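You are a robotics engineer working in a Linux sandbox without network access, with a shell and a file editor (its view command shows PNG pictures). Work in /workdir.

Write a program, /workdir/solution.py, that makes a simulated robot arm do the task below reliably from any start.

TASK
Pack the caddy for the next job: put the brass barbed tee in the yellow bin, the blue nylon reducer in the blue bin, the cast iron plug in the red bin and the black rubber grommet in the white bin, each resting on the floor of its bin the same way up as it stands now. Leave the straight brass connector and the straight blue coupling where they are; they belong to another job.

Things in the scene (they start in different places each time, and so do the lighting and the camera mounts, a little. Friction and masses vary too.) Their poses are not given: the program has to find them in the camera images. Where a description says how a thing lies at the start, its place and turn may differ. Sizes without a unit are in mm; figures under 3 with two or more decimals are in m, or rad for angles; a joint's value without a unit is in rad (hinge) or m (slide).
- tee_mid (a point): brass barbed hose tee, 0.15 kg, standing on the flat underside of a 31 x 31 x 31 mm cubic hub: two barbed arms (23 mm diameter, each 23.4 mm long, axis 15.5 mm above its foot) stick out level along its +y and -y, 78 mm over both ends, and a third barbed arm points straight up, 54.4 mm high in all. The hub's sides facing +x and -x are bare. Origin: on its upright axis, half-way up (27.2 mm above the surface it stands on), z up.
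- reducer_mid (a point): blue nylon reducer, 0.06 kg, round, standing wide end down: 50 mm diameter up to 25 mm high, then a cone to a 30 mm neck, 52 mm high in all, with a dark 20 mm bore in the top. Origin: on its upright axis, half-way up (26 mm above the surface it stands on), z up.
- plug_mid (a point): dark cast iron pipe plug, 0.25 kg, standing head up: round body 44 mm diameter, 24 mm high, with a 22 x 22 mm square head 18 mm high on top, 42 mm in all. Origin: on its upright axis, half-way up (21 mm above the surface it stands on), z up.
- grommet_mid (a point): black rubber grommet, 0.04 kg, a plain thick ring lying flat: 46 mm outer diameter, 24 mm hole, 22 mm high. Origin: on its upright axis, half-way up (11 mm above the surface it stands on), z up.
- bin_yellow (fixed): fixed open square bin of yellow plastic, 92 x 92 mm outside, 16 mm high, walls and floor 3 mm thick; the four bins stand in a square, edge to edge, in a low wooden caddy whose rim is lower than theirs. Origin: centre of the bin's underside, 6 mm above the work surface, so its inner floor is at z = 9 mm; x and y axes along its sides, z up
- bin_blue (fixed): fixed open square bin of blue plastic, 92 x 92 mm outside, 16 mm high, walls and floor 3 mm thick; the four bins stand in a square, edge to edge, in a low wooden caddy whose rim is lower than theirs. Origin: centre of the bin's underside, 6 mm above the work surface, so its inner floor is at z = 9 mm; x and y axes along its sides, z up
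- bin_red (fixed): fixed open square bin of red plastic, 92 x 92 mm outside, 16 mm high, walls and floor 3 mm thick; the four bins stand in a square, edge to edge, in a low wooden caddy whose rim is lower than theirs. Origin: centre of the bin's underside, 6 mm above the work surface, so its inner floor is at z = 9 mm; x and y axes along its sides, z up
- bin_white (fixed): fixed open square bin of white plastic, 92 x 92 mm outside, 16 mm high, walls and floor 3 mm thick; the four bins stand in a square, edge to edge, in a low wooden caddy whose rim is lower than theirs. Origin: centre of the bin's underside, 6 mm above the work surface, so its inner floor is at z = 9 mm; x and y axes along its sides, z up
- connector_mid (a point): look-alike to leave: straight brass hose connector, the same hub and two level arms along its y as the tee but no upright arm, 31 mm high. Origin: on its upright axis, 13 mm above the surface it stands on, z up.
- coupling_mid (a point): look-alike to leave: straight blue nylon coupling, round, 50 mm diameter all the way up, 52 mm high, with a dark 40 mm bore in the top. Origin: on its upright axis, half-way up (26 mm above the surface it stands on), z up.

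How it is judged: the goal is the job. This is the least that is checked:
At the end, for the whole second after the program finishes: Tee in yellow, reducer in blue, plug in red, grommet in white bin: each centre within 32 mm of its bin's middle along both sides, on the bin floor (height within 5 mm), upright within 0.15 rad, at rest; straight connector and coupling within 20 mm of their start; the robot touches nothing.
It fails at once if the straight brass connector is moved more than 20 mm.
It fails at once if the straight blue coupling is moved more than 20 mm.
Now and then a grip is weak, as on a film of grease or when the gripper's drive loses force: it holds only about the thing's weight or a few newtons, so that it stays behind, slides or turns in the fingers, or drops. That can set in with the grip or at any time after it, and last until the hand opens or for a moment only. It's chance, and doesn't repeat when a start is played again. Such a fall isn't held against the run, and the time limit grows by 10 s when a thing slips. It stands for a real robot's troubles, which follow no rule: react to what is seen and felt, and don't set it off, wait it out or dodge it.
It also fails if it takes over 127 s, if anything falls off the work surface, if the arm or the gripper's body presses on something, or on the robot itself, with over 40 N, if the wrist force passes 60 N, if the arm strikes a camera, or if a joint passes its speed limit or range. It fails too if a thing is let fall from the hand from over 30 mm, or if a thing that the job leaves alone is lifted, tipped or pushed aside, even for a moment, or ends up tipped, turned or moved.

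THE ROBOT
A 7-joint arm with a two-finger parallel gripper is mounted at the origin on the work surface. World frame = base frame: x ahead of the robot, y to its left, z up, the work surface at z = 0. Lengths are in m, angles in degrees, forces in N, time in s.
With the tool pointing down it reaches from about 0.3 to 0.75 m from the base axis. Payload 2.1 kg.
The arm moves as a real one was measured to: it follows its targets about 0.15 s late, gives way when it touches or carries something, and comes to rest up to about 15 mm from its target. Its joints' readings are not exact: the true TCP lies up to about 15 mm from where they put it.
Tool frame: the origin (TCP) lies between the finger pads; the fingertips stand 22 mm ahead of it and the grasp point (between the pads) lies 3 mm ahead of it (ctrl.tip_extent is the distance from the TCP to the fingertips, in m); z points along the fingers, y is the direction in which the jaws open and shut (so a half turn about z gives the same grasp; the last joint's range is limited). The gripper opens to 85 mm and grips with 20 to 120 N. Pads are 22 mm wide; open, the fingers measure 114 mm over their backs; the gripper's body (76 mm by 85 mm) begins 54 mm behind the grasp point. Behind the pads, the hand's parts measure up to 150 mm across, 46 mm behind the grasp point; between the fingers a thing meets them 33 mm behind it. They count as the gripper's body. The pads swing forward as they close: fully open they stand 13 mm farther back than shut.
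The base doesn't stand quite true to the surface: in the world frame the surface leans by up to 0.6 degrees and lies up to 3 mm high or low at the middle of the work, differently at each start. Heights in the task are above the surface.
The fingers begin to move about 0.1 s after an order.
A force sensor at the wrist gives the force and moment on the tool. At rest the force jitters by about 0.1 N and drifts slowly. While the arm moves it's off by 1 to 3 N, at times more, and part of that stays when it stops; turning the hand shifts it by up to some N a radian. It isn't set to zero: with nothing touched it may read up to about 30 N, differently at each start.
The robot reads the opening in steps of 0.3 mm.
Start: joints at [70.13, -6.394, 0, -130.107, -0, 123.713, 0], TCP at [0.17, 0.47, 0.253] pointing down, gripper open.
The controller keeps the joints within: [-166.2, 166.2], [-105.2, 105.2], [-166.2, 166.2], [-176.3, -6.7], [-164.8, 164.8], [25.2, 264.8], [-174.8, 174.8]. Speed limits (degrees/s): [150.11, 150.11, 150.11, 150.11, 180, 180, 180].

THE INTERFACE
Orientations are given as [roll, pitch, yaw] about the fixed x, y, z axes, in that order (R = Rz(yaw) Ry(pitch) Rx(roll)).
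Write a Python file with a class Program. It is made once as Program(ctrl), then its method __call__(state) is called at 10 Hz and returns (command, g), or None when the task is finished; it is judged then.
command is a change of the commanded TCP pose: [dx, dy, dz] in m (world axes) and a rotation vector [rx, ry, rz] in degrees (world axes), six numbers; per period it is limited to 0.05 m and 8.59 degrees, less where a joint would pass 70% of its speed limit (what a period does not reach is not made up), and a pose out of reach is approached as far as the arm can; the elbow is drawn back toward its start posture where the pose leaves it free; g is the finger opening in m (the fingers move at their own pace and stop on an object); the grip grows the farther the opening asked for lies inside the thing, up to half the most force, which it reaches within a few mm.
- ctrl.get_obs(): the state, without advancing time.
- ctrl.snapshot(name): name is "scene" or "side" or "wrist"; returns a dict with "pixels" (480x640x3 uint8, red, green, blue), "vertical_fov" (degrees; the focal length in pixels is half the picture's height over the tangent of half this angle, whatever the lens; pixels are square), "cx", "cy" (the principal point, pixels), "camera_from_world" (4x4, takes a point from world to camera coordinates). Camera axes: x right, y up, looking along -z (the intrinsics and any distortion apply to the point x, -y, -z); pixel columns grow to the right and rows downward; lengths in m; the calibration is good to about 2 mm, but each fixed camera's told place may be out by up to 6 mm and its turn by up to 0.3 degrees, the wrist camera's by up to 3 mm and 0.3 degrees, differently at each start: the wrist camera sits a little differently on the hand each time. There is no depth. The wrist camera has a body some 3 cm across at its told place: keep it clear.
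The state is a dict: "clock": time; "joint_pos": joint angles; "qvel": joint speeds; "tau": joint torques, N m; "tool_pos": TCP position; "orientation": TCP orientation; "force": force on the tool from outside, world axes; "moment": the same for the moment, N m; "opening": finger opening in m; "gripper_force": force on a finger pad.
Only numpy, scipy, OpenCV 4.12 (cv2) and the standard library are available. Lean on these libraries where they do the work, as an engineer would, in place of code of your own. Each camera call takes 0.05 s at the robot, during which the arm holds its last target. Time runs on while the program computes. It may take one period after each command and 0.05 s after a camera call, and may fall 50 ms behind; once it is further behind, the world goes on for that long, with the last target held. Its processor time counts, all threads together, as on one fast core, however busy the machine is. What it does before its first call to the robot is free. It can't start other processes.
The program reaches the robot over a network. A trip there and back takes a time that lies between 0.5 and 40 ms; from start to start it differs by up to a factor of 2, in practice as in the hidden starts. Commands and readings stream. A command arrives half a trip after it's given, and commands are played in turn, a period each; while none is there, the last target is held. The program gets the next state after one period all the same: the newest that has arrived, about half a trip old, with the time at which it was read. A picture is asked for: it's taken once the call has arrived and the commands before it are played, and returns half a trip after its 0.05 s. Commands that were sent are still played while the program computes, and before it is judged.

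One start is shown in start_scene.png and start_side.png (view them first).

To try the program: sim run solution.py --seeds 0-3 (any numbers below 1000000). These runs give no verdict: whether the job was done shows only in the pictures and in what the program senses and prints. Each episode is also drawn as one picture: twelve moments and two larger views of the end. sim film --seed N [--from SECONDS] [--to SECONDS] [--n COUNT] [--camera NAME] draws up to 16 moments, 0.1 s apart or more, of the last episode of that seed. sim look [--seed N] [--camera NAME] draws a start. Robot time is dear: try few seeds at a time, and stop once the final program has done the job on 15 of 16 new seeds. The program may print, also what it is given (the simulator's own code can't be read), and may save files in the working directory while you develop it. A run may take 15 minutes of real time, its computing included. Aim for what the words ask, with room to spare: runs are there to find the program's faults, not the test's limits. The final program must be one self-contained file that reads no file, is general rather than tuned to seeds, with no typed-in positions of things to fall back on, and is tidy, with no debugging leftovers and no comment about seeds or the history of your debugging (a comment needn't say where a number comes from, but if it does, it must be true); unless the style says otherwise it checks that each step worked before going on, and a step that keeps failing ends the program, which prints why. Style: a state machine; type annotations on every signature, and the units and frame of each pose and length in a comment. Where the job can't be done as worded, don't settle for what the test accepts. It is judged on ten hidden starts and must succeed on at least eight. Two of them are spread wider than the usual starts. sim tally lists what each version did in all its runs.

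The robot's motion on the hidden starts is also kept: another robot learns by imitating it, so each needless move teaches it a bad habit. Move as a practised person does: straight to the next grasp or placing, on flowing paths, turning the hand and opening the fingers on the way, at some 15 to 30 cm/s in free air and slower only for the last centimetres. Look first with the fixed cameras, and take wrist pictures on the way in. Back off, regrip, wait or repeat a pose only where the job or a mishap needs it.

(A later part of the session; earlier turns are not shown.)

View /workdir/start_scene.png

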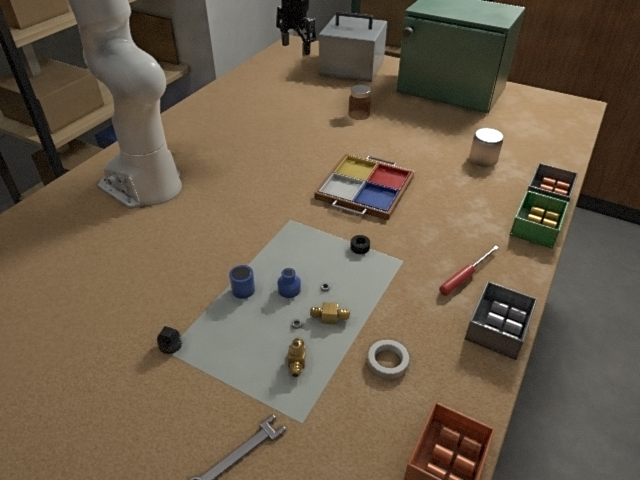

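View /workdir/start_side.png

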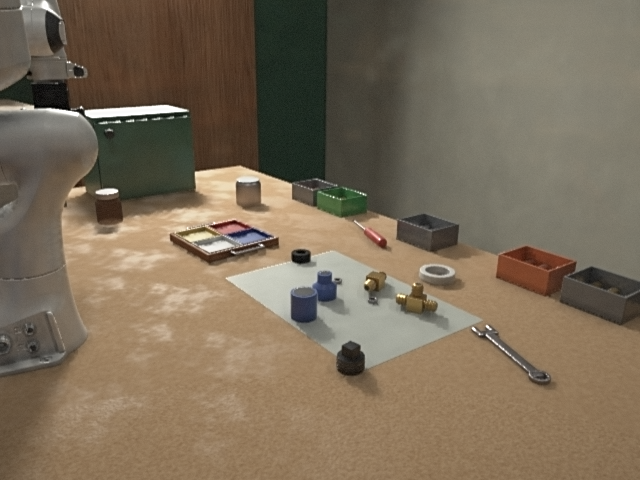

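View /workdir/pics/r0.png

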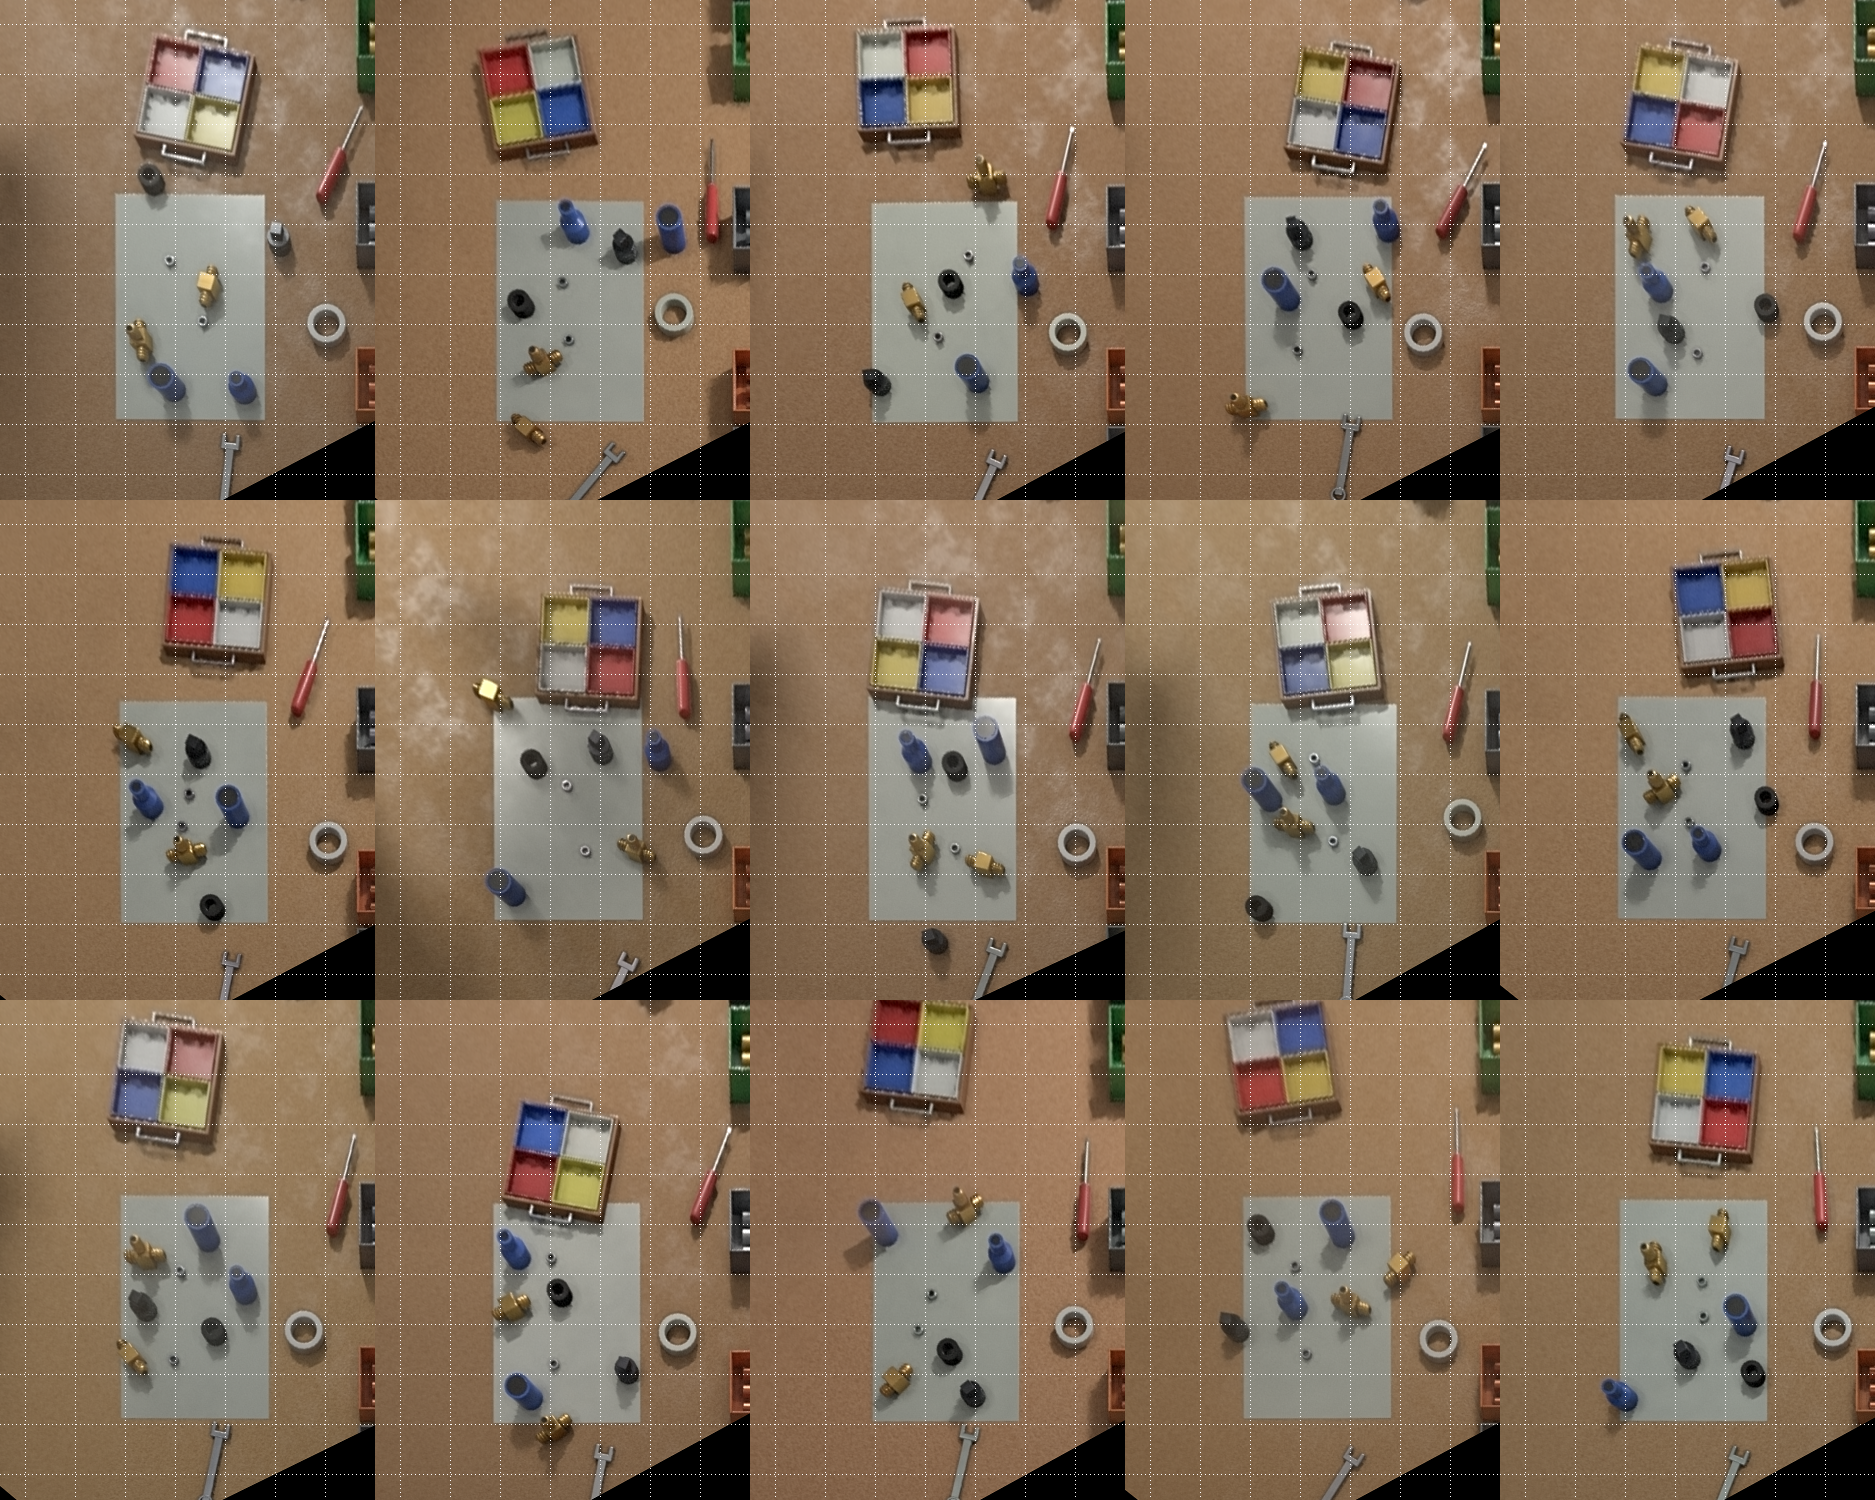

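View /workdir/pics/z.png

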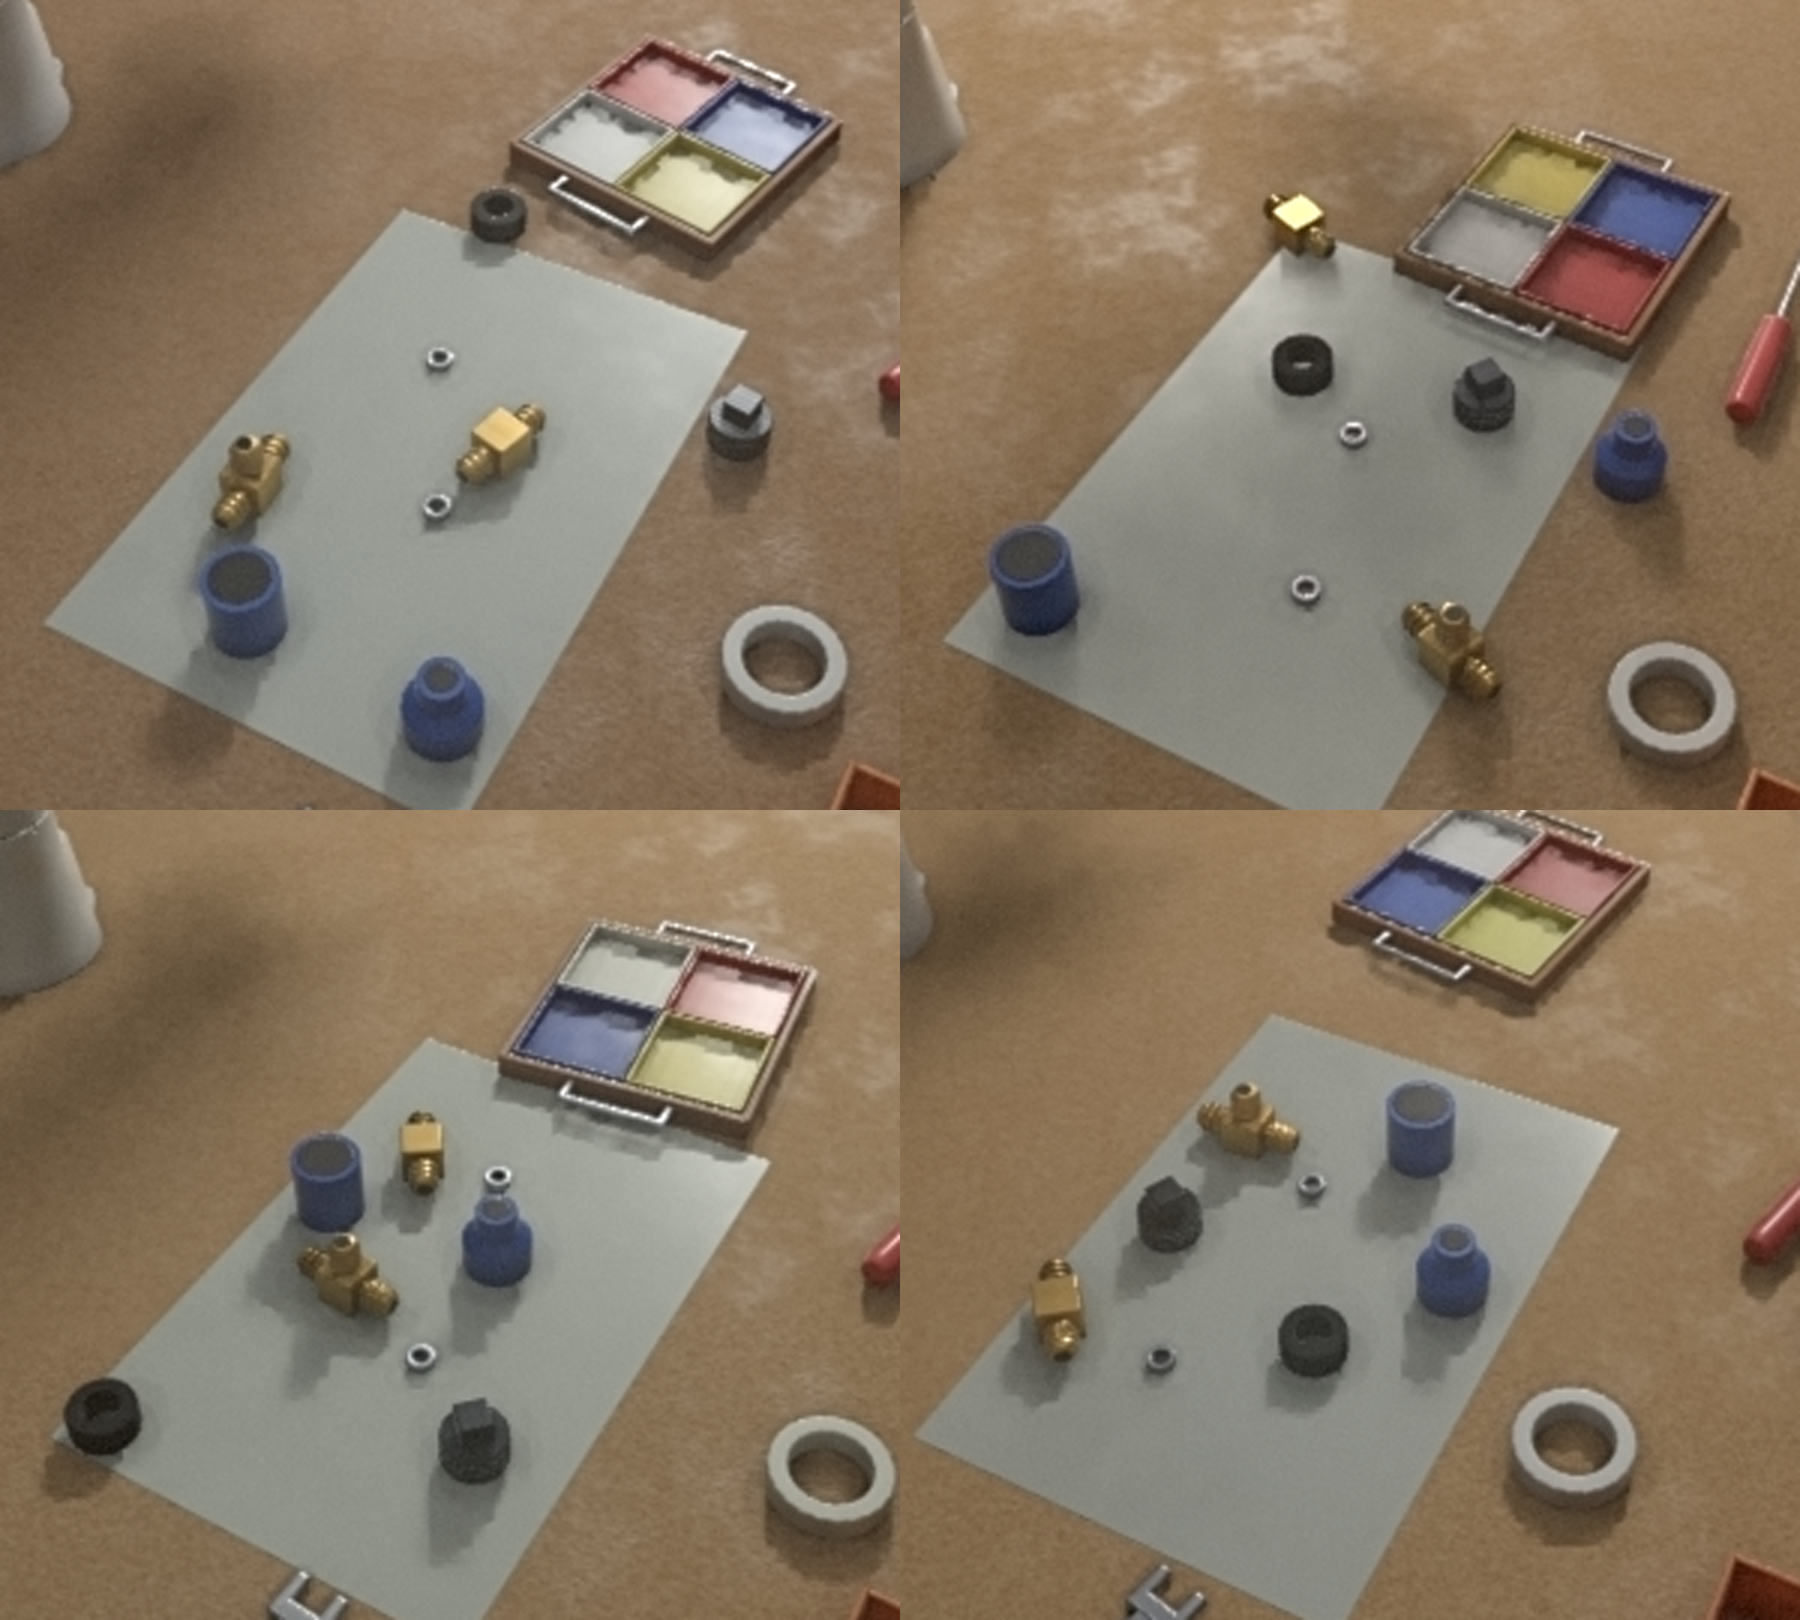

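```bash
cd /workdir; cat > dev/feat.py <<'E'
import pickle,glob,cv2,numpy as np,sys
fs=sorted(glob.glob('data/start*.pkl'))
rows=[]
for i,cam in ((0,'scene'),(6,'scene'),(10,'scene'),(13,'scene'),(10,'side'),(13,'side'),(6,'side')):
    d=pickle.load(open(fs[i],'rb'))
    im=d[cam]['pixels']
    im=im[140:410,130:470] if cam=='scene' else im[170:400,170:510]
    f=cv2.GaussianBlur(im.astype(np.float32),(0,0),.7)+4
    r,g,b=f[...,0],f[...,1],f[...,2]
    L=np.log(f)
    y=L[...,1]-L[...,2]; q=L[...,0]-L[...,1]
    print(i,cam,'table',np.median(y),np.median(q))
    def v(a,lo,hi): return cv2.applyColorMap(np.clip((a-lo)/(hi-lo)*255,0,255).astype(np.uint8),cv2.COLORMAP_TURBO)
    rows.append(np.hstack([im[...,::-1],v(y,-.5,1),v(q,-.5,.6),v(y-q,-.4,.6),v(L.mean(-1),3,5.5)]))
cv2.imwrite('pics/f.png',np.vstack(rows))
E
python3 dev/feat.py
```

View /workdir/pics/f.png

```text
0 scene table 0.20972824 0.17581868
6 scene table 0.2582872 0.18819594
10 scene table 0.28158832 0.18775082
13 scene table 0.28390336 0.21653557
10 side table 0.23274326 0.17559695
13 side table 0.19194293 0.17797732
6 side table 0.23667479 0.19335747
```

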